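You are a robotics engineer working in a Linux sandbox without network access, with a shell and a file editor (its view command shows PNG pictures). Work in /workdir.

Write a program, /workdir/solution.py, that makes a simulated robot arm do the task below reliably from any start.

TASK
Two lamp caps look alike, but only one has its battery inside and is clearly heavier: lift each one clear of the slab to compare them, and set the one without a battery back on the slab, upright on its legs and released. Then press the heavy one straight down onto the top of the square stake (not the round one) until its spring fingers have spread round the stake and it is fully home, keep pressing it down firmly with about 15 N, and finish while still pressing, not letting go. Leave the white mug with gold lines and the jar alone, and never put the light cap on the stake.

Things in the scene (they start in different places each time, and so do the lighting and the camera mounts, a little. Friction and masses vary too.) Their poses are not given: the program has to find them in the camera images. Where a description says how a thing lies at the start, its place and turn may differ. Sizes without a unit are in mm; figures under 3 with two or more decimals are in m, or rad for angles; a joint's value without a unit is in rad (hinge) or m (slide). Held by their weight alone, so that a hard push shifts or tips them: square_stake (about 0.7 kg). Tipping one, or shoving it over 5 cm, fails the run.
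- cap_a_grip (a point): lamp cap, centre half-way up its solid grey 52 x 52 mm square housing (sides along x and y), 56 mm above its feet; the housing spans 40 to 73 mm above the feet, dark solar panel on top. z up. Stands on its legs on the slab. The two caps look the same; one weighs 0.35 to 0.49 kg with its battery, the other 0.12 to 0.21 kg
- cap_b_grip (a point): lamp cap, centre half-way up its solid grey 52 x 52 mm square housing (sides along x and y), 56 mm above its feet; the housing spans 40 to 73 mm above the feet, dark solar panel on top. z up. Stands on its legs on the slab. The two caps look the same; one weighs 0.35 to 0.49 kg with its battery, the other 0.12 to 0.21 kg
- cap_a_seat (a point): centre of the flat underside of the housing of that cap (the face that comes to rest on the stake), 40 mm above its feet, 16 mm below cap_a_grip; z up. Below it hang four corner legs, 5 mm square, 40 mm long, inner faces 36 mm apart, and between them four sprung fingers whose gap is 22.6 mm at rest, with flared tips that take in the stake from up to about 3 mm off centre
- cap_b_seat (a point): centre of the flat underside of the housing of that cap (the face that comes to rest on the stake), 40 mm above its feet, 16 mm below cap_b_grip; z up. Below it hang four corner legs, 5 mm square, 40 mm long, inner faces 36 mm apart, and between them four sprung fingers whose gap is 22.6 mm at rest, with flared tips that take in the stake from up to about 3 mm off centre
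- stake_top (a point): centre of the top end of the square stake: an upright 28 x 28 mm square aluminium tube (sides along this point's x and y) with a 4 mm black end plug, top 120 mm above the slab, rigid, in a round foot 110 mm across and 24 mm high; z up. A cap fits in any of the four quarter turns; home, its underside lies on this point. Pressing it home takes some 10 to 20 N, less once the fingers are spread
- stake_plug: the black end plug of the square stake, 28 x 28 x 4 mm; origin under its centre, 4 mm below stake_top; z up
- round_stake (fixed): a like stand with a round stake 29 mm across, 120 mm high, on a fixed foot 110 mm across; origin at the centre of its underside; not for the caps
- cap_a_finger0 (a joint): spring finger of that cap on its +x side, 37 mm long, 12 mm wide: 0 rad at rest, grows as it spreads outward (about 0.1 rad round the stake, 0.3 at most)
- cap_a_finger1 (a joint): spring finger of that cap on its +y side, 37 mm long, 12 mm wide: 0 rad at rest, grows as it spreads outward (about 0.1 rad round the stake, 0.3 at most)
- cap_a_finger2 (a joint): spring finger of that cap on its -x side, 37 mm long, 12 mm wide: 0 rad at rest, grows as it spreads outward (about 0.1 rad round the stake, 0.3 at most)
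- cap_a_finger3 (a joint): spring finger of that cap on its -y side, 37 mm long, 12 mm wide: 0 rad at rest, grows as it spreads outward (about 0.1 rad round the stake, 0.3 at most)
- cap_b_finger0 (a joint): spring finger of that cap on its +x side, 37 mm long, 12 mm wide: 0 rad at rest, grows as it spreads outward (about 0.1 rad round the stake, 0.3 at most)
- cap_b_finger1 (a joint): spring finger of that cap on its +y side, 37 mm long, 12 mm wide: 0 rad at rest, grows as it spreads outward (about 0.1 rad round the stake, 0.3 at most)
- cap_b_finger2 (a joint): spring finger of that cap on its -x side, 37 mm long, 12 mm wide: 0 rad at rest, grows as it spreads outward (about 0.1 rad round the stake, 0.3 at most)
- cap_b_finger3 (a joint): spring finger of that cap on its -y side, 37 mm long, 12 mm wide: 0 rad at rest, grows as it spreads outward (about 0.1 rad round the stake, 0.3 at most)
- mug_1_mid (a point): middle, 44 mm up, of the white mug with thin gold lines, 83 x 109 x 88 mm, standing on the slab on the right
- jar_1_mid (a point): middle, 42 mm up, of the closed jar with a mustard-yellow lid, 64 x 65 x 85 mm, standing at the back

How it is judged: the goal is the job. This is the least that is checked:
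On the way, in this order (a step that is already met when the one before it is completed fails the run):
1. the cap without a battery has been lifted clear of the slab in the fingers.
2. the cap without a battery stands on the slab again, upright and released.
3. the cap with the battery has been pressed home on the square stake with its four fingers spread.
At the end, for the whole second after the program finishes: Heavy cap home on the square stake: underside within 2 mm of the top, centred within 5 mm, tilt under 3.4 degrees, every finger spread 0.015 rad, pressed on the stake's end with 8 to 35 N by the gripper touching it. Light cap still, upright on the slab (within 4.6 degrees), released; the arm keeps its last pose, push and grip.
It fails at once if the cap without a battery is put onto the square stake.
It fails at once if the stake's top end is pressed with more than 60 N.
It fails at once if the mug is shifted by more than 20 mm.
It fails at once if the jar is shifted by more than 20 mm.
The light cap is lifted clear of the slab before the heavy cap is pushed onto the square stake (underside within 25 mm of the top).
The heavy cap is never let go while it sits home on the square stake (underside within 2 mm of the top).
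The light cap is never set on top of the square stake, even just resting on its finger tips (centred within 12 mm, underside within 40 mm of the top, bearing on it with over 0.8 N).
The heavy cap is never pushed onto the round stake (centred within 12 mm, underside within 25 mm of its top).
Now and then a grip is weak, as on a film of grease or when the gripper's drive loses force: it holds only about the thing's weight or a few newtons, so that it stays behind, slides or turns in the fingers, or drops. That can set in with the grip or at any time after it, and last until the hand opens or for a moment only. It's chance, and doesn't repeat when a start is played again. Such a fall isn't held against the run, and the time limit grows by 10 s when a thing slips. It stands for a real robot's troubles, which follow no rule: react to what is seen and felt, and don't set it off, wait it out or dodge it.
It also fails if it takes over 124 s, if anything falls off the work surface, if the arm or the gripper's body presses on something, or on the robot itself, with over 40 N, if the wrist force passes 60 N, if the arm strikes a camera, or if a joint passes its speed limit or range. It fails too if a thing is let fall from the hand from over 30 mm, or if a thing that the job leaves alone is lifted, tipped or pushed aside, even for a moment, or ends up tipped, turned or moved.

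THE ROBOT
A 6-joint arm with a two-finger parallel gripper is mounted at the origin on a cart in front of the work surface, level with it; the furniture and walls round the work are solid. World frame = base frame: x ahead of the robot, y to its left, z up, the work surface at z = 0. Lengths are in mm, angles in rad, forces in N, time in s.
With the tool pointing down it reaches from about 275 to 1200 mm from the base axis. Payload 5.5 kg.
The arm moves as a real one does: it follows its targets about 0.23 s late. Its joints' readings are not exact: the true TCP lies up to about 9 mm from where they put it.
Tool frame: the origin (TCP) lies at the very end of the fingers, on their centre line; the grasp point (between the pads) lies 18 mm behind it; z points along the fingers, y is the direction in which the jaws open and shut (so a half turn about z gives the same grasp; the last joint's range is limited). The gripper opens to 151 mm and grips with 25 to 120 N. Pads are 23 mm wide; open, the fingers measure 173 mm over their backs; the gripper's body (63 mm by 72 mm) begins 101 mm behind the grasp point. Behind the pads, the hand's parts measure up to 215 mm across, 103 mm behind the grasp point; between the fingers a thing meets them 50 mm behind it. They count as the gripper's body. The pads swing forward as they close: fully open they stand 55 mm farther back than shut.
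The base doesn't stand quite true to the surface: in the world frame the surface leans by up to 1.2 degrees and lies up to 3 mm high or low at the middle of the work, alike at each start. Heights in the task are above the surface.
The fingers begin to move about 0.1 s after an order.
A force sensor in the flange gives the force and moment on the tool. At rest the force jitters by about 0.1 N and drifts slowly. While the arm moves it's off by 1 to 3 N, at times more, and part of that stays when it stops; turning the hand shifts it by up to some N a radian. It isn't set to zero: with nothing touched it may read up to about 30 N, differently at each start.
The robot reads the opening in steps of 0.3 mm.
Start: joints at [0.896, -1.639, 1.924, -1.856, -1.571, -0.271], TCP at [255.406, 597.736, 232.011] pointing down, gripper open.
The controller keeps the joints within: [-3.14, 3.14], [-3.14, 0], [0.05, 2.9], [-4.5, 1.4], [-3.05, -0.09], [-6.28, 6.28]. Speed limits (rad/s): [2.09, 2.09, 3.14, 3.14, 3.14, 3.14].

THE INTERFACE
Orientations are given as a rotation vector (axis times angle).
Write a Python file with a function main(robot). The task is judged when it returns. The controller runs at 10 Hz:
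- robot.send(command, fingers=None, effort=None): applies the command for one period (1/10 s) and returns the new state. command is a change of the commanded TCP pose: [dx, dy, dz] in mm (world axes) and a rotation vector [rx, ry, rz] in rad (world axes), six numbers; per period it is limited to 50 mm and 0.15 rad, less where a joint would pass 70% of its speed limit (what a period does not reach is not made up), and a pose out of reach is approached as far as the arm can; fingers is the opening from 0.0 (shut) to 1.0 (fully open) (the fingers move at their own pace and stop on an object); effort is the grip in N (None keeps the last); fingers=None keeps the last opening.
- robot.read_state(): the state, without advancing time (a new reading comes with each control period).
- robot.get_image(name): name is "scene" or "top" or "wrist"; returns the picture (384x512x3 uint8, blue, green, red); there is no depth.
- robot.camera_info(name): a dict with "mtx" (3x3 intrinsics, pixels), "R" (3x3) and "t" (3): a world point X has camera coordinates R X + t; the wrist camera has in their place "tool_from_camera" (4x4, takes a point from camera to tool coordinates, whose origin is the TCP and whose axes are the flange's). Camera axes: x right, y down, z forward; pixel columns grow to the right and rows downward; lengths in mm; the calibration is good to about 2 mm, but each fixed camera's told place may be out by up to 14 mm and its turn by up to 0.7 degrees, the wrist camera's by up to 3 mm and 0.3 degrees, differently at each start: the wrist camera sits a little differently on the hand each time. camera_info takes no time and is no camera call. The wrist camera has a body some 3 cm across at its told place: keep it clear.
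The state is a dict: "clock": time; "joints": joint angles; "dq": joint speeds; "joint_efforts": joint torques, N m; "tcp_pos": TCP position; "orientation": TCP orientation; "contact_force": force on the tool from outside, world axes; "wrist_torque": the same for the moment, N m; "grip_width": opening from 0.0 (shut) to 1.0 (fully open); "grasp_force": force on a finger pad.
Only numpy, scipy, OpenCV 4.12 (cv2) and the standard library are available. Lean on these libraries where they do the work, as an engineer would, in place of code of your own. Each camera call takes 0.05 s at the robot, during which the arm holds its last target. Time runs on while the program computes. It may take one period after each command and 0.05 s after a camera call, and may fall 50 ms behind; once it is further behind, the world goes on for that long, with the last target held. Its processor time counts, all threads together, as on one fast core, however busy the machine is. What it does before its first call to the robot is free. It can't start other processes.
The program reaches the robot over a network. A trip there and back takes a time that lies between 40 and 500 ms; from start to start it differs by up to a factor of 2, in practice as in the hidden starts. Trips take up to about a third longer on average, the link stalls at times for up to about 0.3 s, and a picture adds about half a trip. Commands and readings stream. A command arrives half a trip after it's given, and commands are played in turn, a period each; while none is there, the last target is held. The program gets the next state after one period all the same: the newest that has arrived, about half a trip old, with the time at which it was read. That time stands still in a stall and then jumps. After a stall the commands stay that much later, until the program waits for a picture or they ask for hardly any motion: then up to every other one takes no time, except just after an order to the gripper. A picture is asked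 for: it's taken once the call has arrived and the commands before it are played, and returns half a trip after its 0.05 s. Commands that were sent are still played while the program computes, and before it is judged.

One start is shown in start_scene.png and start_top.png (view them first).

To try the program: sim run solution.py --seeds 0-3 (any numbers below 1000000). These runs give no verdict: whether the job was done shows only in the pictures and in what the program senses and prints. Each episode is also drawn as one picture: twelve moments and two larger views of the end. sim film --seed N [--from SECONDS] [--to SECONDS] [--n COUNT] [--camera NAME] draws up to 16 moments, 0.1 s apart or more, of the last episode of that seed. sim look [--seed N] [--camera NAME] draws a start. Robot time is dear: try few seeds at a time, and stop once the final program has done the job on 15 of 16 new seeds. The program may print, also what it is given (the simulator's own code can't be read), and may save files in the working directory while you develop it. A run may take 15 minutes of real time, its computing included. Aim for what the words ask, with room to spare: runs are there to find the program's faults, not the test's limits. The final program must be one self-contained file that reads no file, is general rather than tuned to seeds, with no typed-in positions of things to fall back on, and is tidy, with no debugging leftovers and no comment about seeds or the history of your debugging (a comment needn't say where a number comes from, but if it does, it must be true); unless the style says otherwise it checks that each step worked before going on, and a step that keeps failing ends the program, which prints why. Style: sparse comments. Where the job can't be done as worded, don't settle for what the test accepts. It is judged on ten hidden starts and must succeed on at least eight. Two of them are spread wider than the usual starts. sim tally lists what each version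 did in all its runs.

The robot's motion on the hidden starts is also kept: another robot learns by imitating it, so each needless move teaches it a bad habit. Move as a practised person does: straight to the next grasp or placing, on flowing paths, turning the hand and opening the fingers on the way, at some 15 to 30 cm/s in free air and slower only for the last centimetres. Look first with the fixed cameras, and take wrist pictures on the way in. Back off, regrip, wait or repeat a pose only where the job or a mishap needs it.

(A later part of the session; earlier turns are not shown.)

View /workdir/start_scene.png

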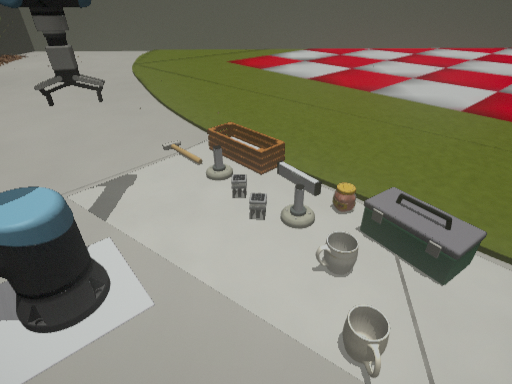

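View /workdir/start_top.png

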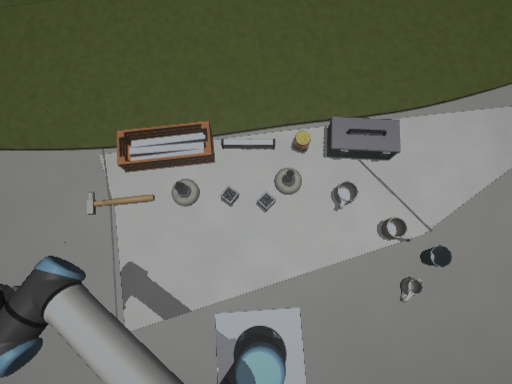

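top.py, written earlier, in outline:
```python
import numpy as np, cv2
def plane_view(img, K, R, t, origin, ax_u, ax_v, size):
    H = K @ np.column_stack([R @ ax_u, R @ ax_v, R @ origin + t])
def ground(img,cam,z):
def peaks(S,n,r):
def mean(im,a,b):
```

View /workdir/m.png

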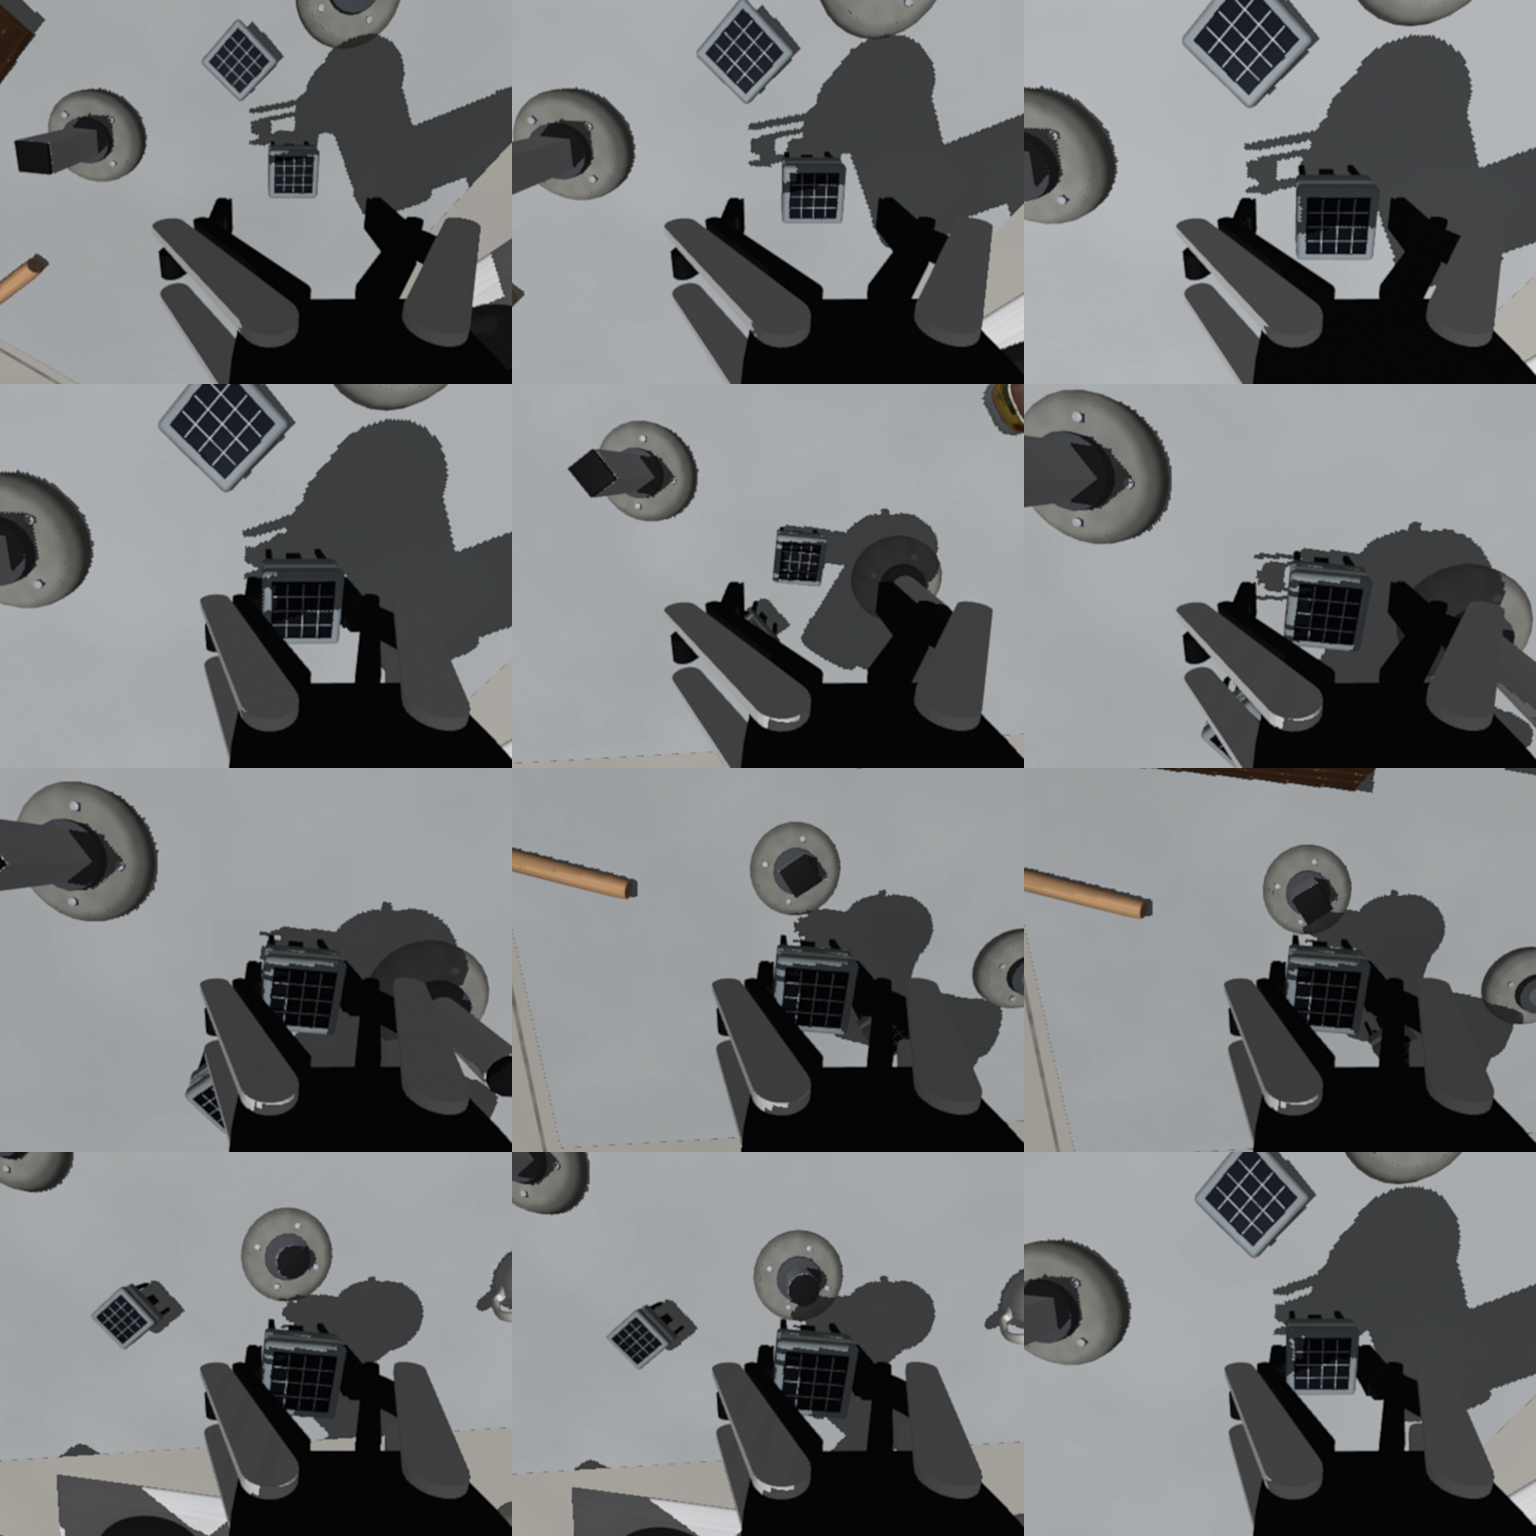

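```bash
cd /workdir; cat > v2.py <<'E'
import pickle,cv2,numpy as np
from scipy.spatial.transform import Rotation as Rot
from top import plane_view
D=pickle.load(open('d/p1_450.pkl','rb'))
K=D['cam']['wrist']['mtx'];T=D['cam']['wrist']['tool_from_camera']
def view(i,c,half=40,st=.2):
    im,s,_=D['pics'][i];W=np.eye(4);W[:3,:3]=Rot.from_rotvec(s['orientation']).as_matrix();W[:3,3]=s['tcp_pos']
    C=np.linalg.inv(W@T);n=int(2*half/st)
    o=plane_view(im,K,C[:3,:3],C[:3,3],np.array(c)-[half,half,0],np.array([st,0,0]),np.array([0,st,0]),(n,n))
    return (255*(o/255.)**.6).astype(np.uint8)
L=[view(1,[450,22,73]),view(2,[450,22,73]),view(3,[450,22,73]),view(1,[565,-15,73]),view(2,[565,-15,73]),view(9,[565,-15,73]),view(11,[565,-15,98]),
view(1,[625,170,120]),view(7,[625,170,120]),view(12,[625,170,120]),view(13,[625,170,120]),view(15,[542,-145,120])]
cv2.imwrite('m.png',np.vstack([np.hstack(L[i:i+4]) for i in (0,4,8)]))
E
python3 v2.py
```

View /workdir/m.png

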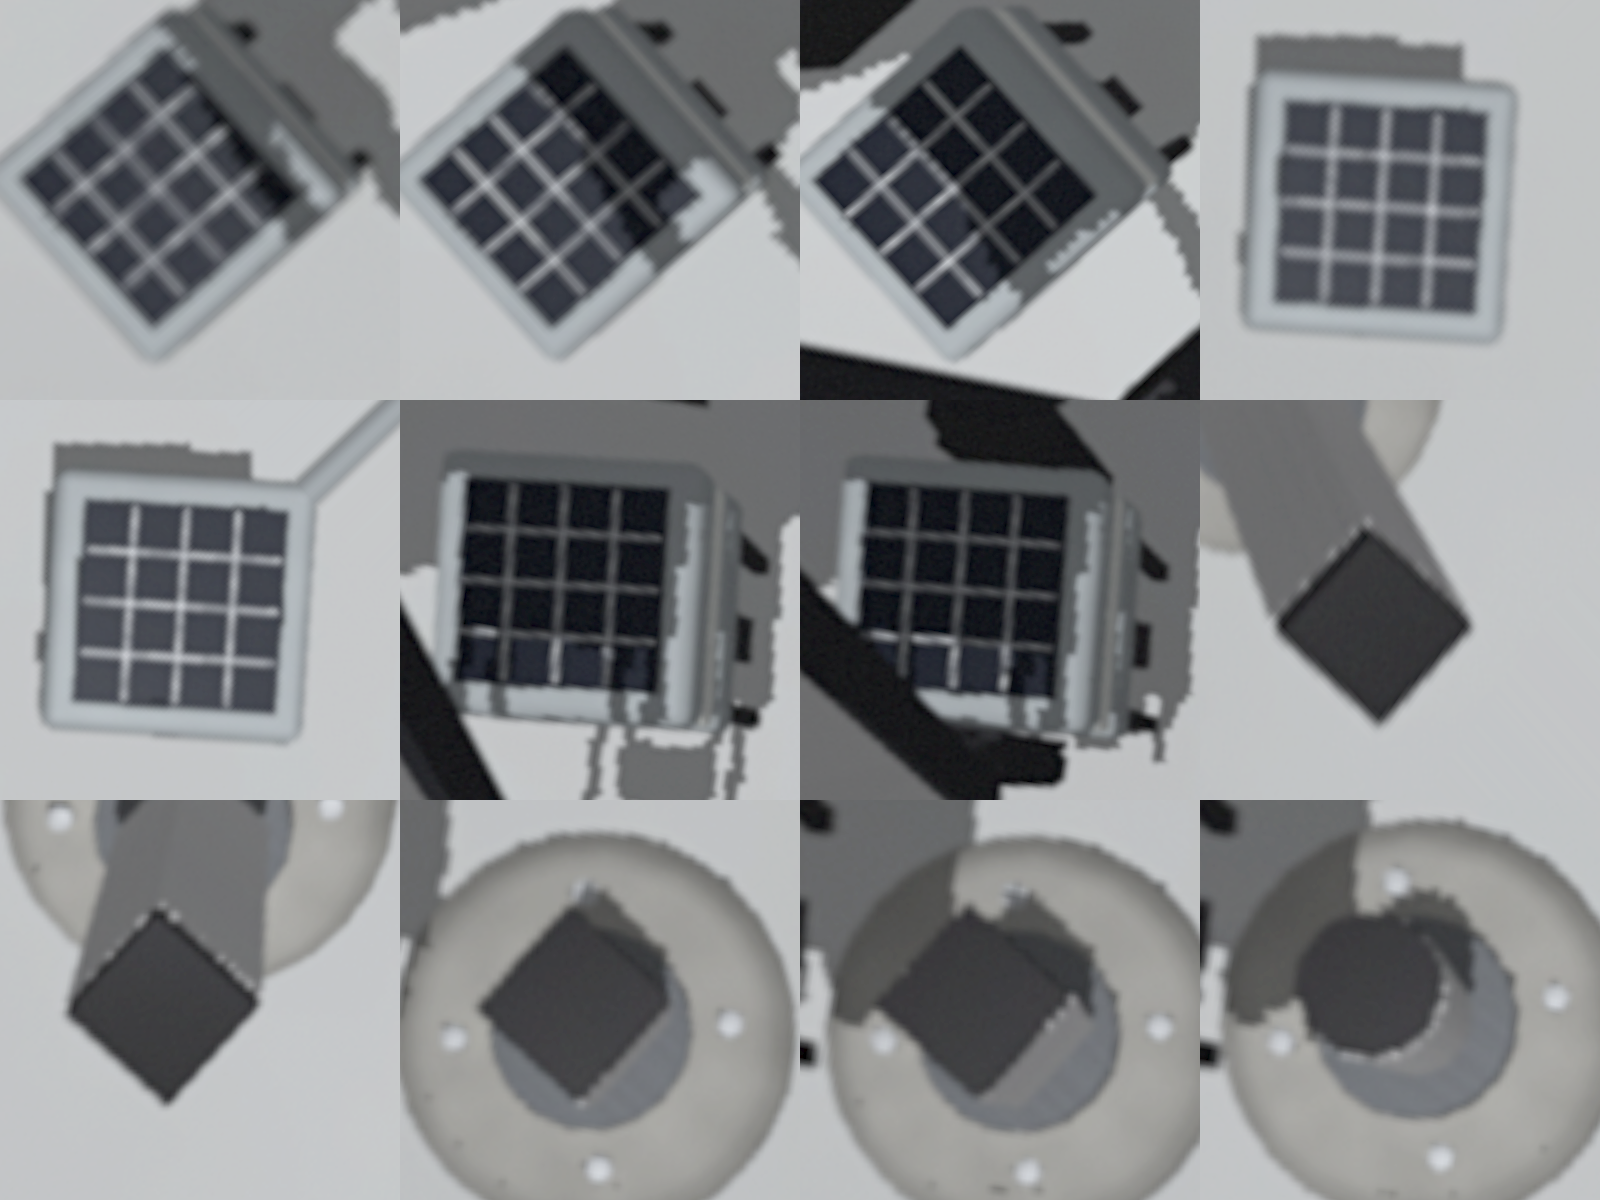

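```bash
cd /workdir; cat > v3.py <<'E'
import pickle,cv2,numpy as np
D=pickle.load(open('d/p1_450.pkl','rb'))
L=[cv2.resize((255*(D['pics'][i][0][150:280,240:360]/255.)**.55).astype(np.uint8),None,fx=6,fy=6,interpolation=cv2.INTER_NEAREST) for i in (4,12)]
cv2.imwrite('m.png',np.hstack(L))
E
python3 v3.py
```

View /workdir/m.png

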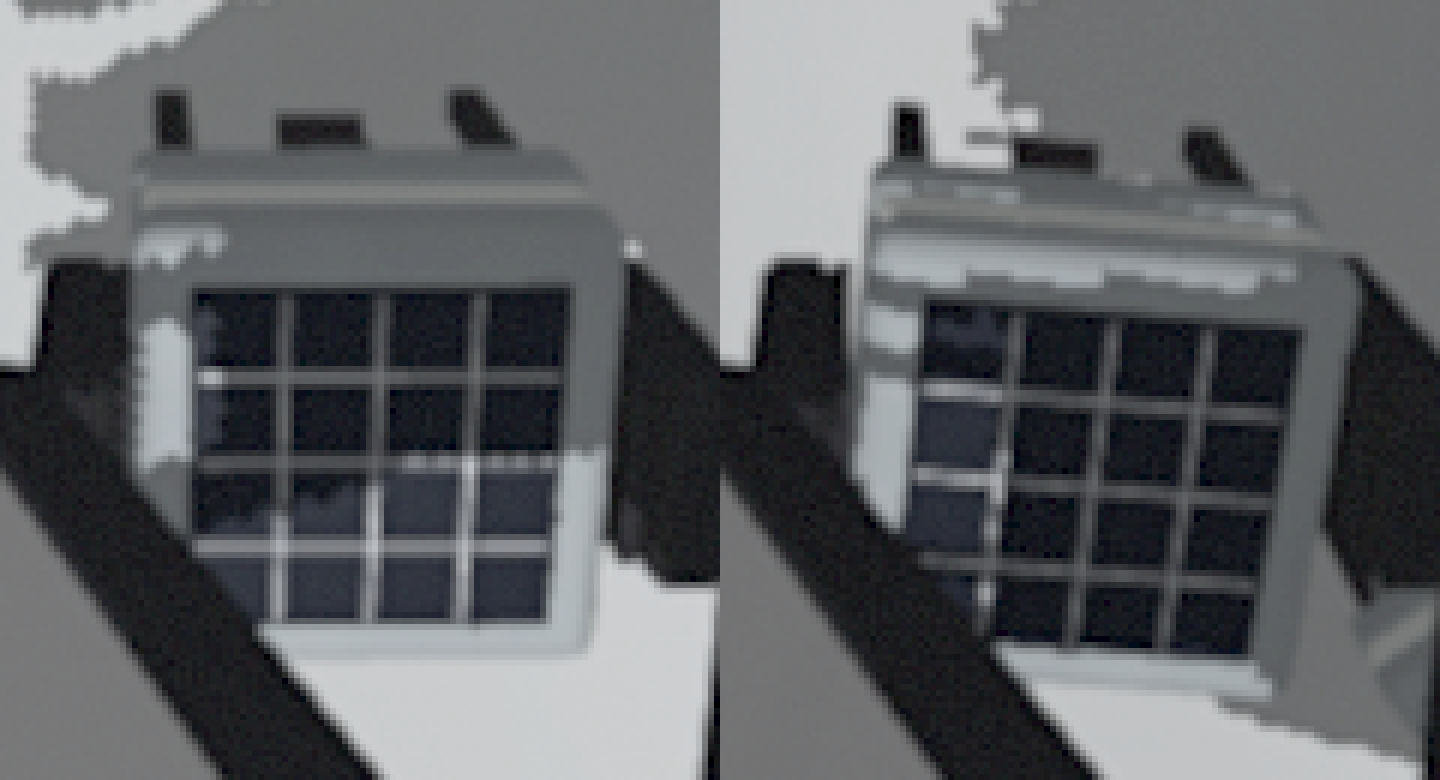

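```bash
cd /workdir; cat > vis.py <<'E'
"""Weigh two lamp caps, put the light one back and press the heavy one onto the square stake.

Lengths are in mm, angles in rad, forces in N. A pose is a 4x4 matrix; a cap's origin lies between its feet.
"""
from dataclasses import dataclass

import cv2
import numpy as np
from scipy.optimize import least_squares
from scipy.spatial.transform import Rotation

cv2.setNumThreads(1)

CAP_TOP, CAP_SEAT, CAP_WIDTH = 73.0, 40.0, 52.0
PANEL_HALF, CELL = 20.3, 10.2
STAKE_TOP, STAKE_HALF, ROUND_RADIUS, FOOT_RADIUS = 120.0, 14.0, 14.5, 55.0
QUARTER = np.pi / 2
UP = np.array([0.0, 0.0, 1.0])


class Failed(Exception):
    """A step could not be done."""


class Slipped(Exception):
    """The cap is no longer firmly in the fingers."""


# ---------------------------------------------------------------- geometry

def pose(position, rotvec=(0.0, 0.0, 0.0)):
    T = np.eye(4)
    T[:3, :3] = Rotation.from_rotvec(rotvec).as_matrix()
    T[:3, 3] = position
    return T


def upright(position, yaw):
    return pose(position, yaw * UP)


def downward(position, yaw):
    return upright(position, yaw) @ pose((0, 0, 0), (np.pi, 0, 0))


def shifted(T, offset):
    return pose(offset) @ T


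def apply(T, points):
    return np.asarray(points, float) @ T[:3, :3].T + T[:3, 3]


def turn_between(A, B):
    return Rotation.from_matrix(B[:3, :3] @ A[:3, :3].T).as_rotvec()


def yaw_of(T):
    return np.arctan2(T[1, 0], T[0, 0])


def tilt_of(T):
    return np.arccos(np.clip(T[2, 2], -1, 1))


def wrap(angle, period=2 * np.pi):
    return (angle + period / 2) % period - period / 2


def apart(a, b):
    return np.linalg.norm(np.asarray(a)[:2] - np.asarray(b)[:2])


# ---------------------------------------------------------------- vision

@dataclass
class View:
    image: np.ndarray
    K: np.ndarray
    camera: np.ndarray

    def __post_init__(self):
        self.from_world = np.linalg.inv(self.camera)
        self.grey = None if self.image is None else self.image.astype(np.float32).mean(2)

    def project(self, points):
        p = apply(self.from_world, points) @ self.K.T
        return p[..., :2] / p[..., 2:]

    def flatten(self, layer, plane, half, step):
        """A layer of the picture resampled on the xy plane of a pose, `half` mm either side of its origin."""
        n = int(half / step)
        grid = np.array([[step, 0, -n * step], [0, step, -n * step], [0, 0, 1]])
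        H = self.K @ (self.from_world @ plane)[:3, [0, 1, 3]] @ grid
        return cv2.warpPerspective(layer, H, (2 * n + 1,) * 2, flags=cv2.INTER_LINEAR | cv2.WARP_INVERSE_MAP,
                                   borderMode=cv2.BORDER_REPLICATE)


def mesh(half, step, yaw=0.0):
    n = int(half / step)
    x, y = np.meshgrid(*[np.arange(-n, n + 1, dtype=np.float32) * step] * 2)
    c, s = float(np.cos(yaw)), float(np.sin(yaw))
    return c * x + s * y, c * y - s * x


def best_spot(scores, step):
    """Best entry of a stack of centred score maps: layer, (x, y) and score."""
    k, row, col = np.unravel_index(np.argmax(scores), scores.shape)
    return k, (np.array([col, row]) - scores.shape[1] // 2) * step, scores[k, row, col]


def unit_gradient(layer, floor):
    gx, gy = cv2.Sobel(layer, -1, 1, 0), cv2.Sobel(layer, -1, 0, 1)
    size = np.hypot(gx, gy) + floor
    return np.dstack([gx / size, gy / size])


def stroke(a, b, n, bright, ridge=False):
    """Model points along a line: position, direction, side on which it is brighter, whether it is a thin bright line."""
    a, b = np.array(a, float), np.array(b, float)
    return [np.r_[p, (b - a) / np.linalg.norm(b - a), bright, ridge] for p in np.linspace(a, b, n)]


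def panel_model():
    rows = []
    for k in range(4):
        side = upright((0, 0, CAP_TOP), k * QUARTER)
        out = side[:3, 0]
        for cell in (-1.5, -0.5, 0.5, 1.5):
            y0, y1 = cell * CELL - 2.2, cell * CELL + 2.2
            rows += stroke(*apply(side, [(PANEL_HALF, y0, 0), (PANEL_HALF, y1, 0)]), 3, out)
            for x in (CELL, 0.0)[:1 + (k < 2)]:
                rows += stroke(*apply(side, [(x, y0, 0), (x, y1, 0)]), 3, out, ridge=True)
    return np.array(rows)


def feet_model():
    """The ends of the two legs on a cap's +x side."""
    rows = []
    for y in (-20.5, 20.5):
        rows += stroke((23, y - 1, 0), (23, y + 1, 0), 6, (1, 0, 0))
    return np.array(rows)


def plug_model(eye):
    """Outline of the square plug as seen from `eye`, in the frame of the stake's top."""
    rows = []
    for k in range(4):
        side = upright((0, 0, 0), k * QUARTER)
        z = -4.0 if side[:3, 0] @ eye > STAKE_HALF else 0.0
        rows += stroke(*apply(side, [(STAKE_HALF, -11, z), (STAKE_HALF, 11, z)]), 14, side[:3, 0])
    return np.array(rows)


PANEL, FEET = panel_model(), feet_model()


def find_edges(view, T, model, reach):
    """For each model point the nearby picture edge: its pixel, normal and strength (0 to 1)."""
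    points = apply(T, model[:, :3])
    pixels = view.project(points)
    along = view.project(points + model[:, 3:6] @ T[:3, :3].T) - pixels
    bright = view.project(points + model[:, 6:9] @ T[:3, :3].T) - pixels
    normal = along[:, ::-1] * [1, -1] / np.linalg.norm(along, axis=1, keepdims=True)
    normal *= np.sign((normal * bright).sum(1, keepdims=True))
    offsets = np.arange(-reach, reach + 0.01, 0.125)

    def profile(shift):
        at = pixels[:, None] + (offsets + shift)[:, None] * normal[:, None]
        return cv2.remap(view.grey, at.astype(np.float32), None, cv2.INTER_CUBIC, borderMode=cv2.BORDER_REPLICATE)

    response = np.where(model[:, 9:] > 0, profile(0) - (profile(-1.5) + profile(1.5)) / 2, profile(0.8) - profile(-0.8))
    peak = np.argmax(response * (1 - 0.5 * (offsets / reach) ** 2), axis=1)
    for _ in range(6):
        around = np.clip(peak[:, None] + [0, -1, 1], 0, len(offsets) - 1)
        peak = around[np.arange(len(peak)), np.take_along_axis(response, around, 1).argmax(1)]
    strength = np.clip(response[np.arange(len(peak)), peak] / 12, 0, 1) * (abs(offsets[peak]) < reach)
    return pixels + offsets[peak, None] * normal, normal, strength


def fit_edges(view, T, model, sigma, reaches=(2.5, 1.5, 1.25)):
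    """Pose near T (within `sigma`, in its own axes) that lays the model on the picture, and the share that agrees."""
    sigma = np.array(sigma, float)
    pivot = pose(np.median(model[:, :3], axis=0) * UP)

    def moved(x):
        return T @ pivot @ pose(x[:3] * sigma[:3], x[3:] * sigma[3:]) @ np.linalg.inv(pivot)

    def misses(x):
        return ((view.project(apply(moved(x), model[:, :3])) - pixels) * normal).sum(1)

    x = np.zeros(6)
    for reach in reaches:
        pixels, normal, strength = find_edges(view, moved(x), model, reach)
        x = least_squares(lambda x: np.r_[misses(x) * strength, 0.3 * x], x, loss='cauchy', f_scale=0.2 * reach,
                          max_nfev=6).x
    return moved(x), np.mean((abs(misses(x)) < 0.6) & (strength > 0.3))


def band_pass(layer, step):
    return np.tanh(4 * (cv2.GaussianBlur(layer, (0, 0), 0.8 / step) - cv2.GaussianBlur(layer, (0, 0), 2.5 / step)))


def spot_panel(view, guess, reach, yaws, step=1.25):
    """Coarse pose of a cap whose panel lies about in the same plane as that of `guess`, and the match."""
    flat = band_pass(view.flatten(np.log(view.grey + 8), guess @ pose(CAP_TOP * UP), reach + 24, step), step)
    scores = []
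    for yaw in yaws:
        x, y = map(abs, mesh(24, step, yaw))
        line = np.minimum(np.minimum(x, abs(x - CELL)), np.minimum(y, abs(y - CELL)))
        look = np.maximum(np.clip(1 - line / 1.5, 0, 1), np.clip(np.maximum(x, y) - PANEL_HALF + 0.5, 0, 1))
        scores.append(cv2.matchTemplate(flat, band_pass(look, step), cv2.TM_CCOEFF_NORMED))
    k, xy, score = best_spot(np.array(scores), step)
    return guess @ upright((*xy, 0), yaws[k]), score


def see_standing_cap(view, position, reach=35):
    """Pose of an upright cap near a position, or None."""
    T, score = spot_panel(view, pose(position), reach, np.radians(np.arange(-45, 45, 6)))
    T, share = fit_edges(view, T, PANEL, (5, 5, 10, 0.004, 0.004, 0.1))
    return T if score > 0.4 and share > 0.55 else None


def see_held_cap(view, expected):
    """Pose of the cap in the fingers, or None if it is not close to where it should be."""
    T, score = spot_panel(view, expected, 12, np.radians(np.arange(-12, 13, 4)))
    T, _ = fit_edges(view, T, PANEL, (3, 3, 5, 0.004, 0.02, 0.1))
    T, share = fit_edges(view, T, np.vstack([PANEL, FEET]), (3, 3, 5, 0.004, 0.05, 0.1), (2.5, 1.5))
    return T if score > 0.4 and share > 0.55 else None


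def see_stake(view, position, reach=25, step=0.8):
    """Pose of the stake top near a position, and by how much a square outline fits better than a round one."""
    layer = np.log(cv2.GaussianBlur(view.grey, (0, 0), 0.6) + 12)
    flat = view.flatten(layer, pose(position), reach + 22, step)
    gradient = unit_gradient(flat, 0.2)
    busy = np.linalg.norm(gradient, axis=2)
    yaws = np.radians(np.arange(-45, 45, 5))
    u, v = mesh(22, step)
    outlines = [np.maximum(*map(abs, mesh(22, step, yaw))) - STAKE_HALF - 0.2 for yaw in yaws]
    scores = []
    for distance in outlines + [np.hypot(u, v) - ROUND_RADIUS - 0.2]:
        rim = np.exp(-0.5 * (distance / 0.7) ** 2)
        inside = (distance < -3).astype(np.float32)
        edge = cv2.matchTemplate(gradient, unit_gradient(distance, 1e-6) * (rim / rim.sum())[..., None], cv2.TM_CCORR)
        scores.append(edge - cv2.matchTemplate(busy, inside / inside.sum(), cv2.TM_CCORR))
    k, xy, square = best_spot(np.array(scores[:-1]), step)
    _, round_xy, round_ = best_spot(np.array(scores[-1:]), step)
    if round_ > square:
        return pose(position + np.r_[round_xy, 0]), square, round_, 0
    T = upright(position + np.r_[xy, 0], yaws[k])
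    model = plug_model(apply(np.linalg.inv(T), view.camera[:3, 3]))
    T, share = fit_edges(view, T, model, (3, 3, 2, 0.001, 0.001, 0.1), (2.0, 1.25))
    return T, square, round_, share
E
cat > v4.py <<'E'
import pickle,time
from vis import *
import vis
np.set_printoptions(precision=2,suppress=True,linewidth=200)
D=pickle.load(open('d/p1_450.pkl','rb'))
K=D['cam']['wrist']['mtx'];TC=D['cam']['wrist']['tool_from_camera']
def V(i):
    im,s,_=D['pics'][i];H=pose(s['tcp_pos'],s['orientation']);return View(im,K,H@TC),H
def sh(T): return None if T is None else (T[:3,3],np.degrees(Rotation.from_matrix(T[:3,:3]).as_euler('xyz')))
for i,p in [(0,0),(1,0),(2,0),(3,0),(0,1),(1,1),(2,1),(6,1),(7,1),(8,1),(9,1),(14,0),(15,0)]:
    v,H=V(i);t=time.time();print(i,p,sh(see_standing_cap(v,[(450,22,0),(565,-15,0)][p])),time.time()-t)
for i in (4,5,10,11,12,13,14,15):
    v,H=V(i);G=downward((0,0,0),0)@pose((0,0,-40));t=time.time();T=see_held_cap(v,H@G);print(i,sh(None if T is None else np.linalg.inv(H@G)@T),time.time()-t)
for i,p in [(0,0),(1,0),(7,0),(12,0),(13,0),(14,1),(15,1)]:
    v,H=V(i);t=time.time();T,*r=see_stake(v,np.array([(625,170,120.),(542,-145,120.)][p]));print(i,sh(T),np.array(r),time.time()-t)
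print('feet')
for i in (4,11,12):
    v,H=V(i);G=downward((0,0,0),0)@pose((0,0,-40));T=see_held_cap(v,H@G)
    for M in (PANEL,FEET):
        px,n,s=find_edges(v,T,M,1.5);r=((px-v.project(apply(T,M[:,:3])))*n).sum(1)
        if M is FEET: print(r)
        else: print([np.median(r[(abs(M[:,:2]*M[:,6:8]).sum(1)>a)&(abs(M[:,:2]*M[:,6:8]).sum(1)<b)]) for a,b in((15,30),(5,15),(-1,5))])
E
python3 v4.py
```

```text
0 0 (array([442.15,  15.69,  -3.2 ]), array([  0.01,  -0.04, -42.71])) 0.08761477470397949
1 0 (array([441.01,  19.74,  -2.03]), array([  0.01,  -0.05, -42.09])) 0.07486987113952637
2 0 (array([441.16,  19.58,  -0.94]), array([  0.04,  -0.  , -42.  ])) 0.06481766700744629
3 0 (array([442.57,  17.9 ,   0.8 ]), array([ -0.02,  -1.83, -41.94])) 0.06869029998779297
0 1 (array([561.74, -19.37,   0.63]), array([-0.01,  0.01,  2.69])) 0.061856746673583984
1 1 (array([560.93, -13.71,   1.12]), array([-0.01,  0.01,  3.59])) 0.06228137016296387
2 1 (array([560.82, -13.86,   1.62]), array([-0.04,  0.  ,  3.55])) 0.060158491134643555
6 1 (array([567.79, -20.02,  -2.18]), array([0.01, 0.01, 7.87])) 0.07010626792907715
7 1 (array([557.77, -17.53,  -0.04]), array([-0.01,  0.02,  3.57])) 0.06189465522766113
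8 1 (array([557.8 , -17.64,   0.02]), array([ 0.02, -0.03,  3.48])) 0.06162595748901367
9 1 (array([558.17, -17.63,   2.62]), array([-0.02, -0.06,  3.4 ])) 0.06351137161254883
14 0 (array([442.19,  24.63,  -3.55]), array([ -0.04,  -0.06, -41.85])) 0.06028938293457031
15 0 (array([441.72,  24.75,  -3.94]), array([ -0.04,  -0.04, -42.02])) 0.0664057731628418
4 (array([-2.84, -1.26,  0.59]), array([ 0.01, -1.59,  0.27])) 0.08973026275634766
5 None 0.10544657707214355
10 (array([-6.82, -0.85,  1.76]), array([ 0.01, -0.46, -4.76])) 0.10010242462158203
11 (array([-6.02, -0.8 ,  1.98]), array([ 0.08, -1.01, -4.79])) 0.08741211891174316
12 (array([-6.03, -0.81,  2.07]), array([ 0.05, -0.96, -4.78])) 0.10309362411499023
13 (array([-6.18, -0.84,  1.81]), array([ 0.06, -0.93, -4.7 ])) 0.09810280799865723
14 (array([-6.05, -0.81,  2.01]), array([ 0.05, -1.  , -4.75])) 0.09903931617736816
15 (array([-6.3 , -0.82,  1.9 ]), array([ 0.05, -0.85, -4.55])) 0.10291767120361328
0 (array([626.17, 174.58, 112.27]), array([-0.  ,  0.01, 42.01])) [0.66 0.33 0.98] 0.11089563369750977
1 (array([623.15, 182.27, 111.15]), array([ -0.01,   0.  , -47.18])) [0.66 0.31 0.93] 0.09195733070373535
7 (array([616.67, 176.31, 112.39]), array([  0.  ,  -0.01, -47.33])) [0.62 0.32 0.98] 0.08992743492126465
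12 (array([619.92, 170.99, 123.77]), array([-0. ,  0. , 42.3])) [0.57 0.31 0.8 ] 0.10579800605773926
13 (array([619.65, 170.34, 122.53]), array([ 0.  , -0.  , 41.83])) [0.5  0.33 0.77] 0.09383821487426758
14 (array([ 536.4, -149. ,  120. ]), array([0., 0., 0.])) [0.26 0.56 0.  ] 0.06353235244750977
15 (array([ 535.6, -148.2,  120. ]), array([0., 0., 0.])) [0.16 0.49 0.  ] 0.06455397605895996
feet
[np.float64(-0.12499999999999725), np.float64(0.0), np.float64(0.0)]
[0. 0. 0. 0. 0. 0. 0. 0. 0. 0. 0. 0.]
[np.float64(-0.06249999999999127), np.float64(0.0), np.float64(-0.06250000000000609)]
[ 0.    0.    0.    0.   -0.12 -0.12  0.    0.    0.    0.    0.12  1.5 ]
[np.float64(-0.0624999999999937), np.float64(0.06249999999998631), np.float64(-0.1249999999999966)]
[ 0.    0.    0.    0.    0.   -0.13  0.13  0.13  0.13  0.    0.    0.  ]
```

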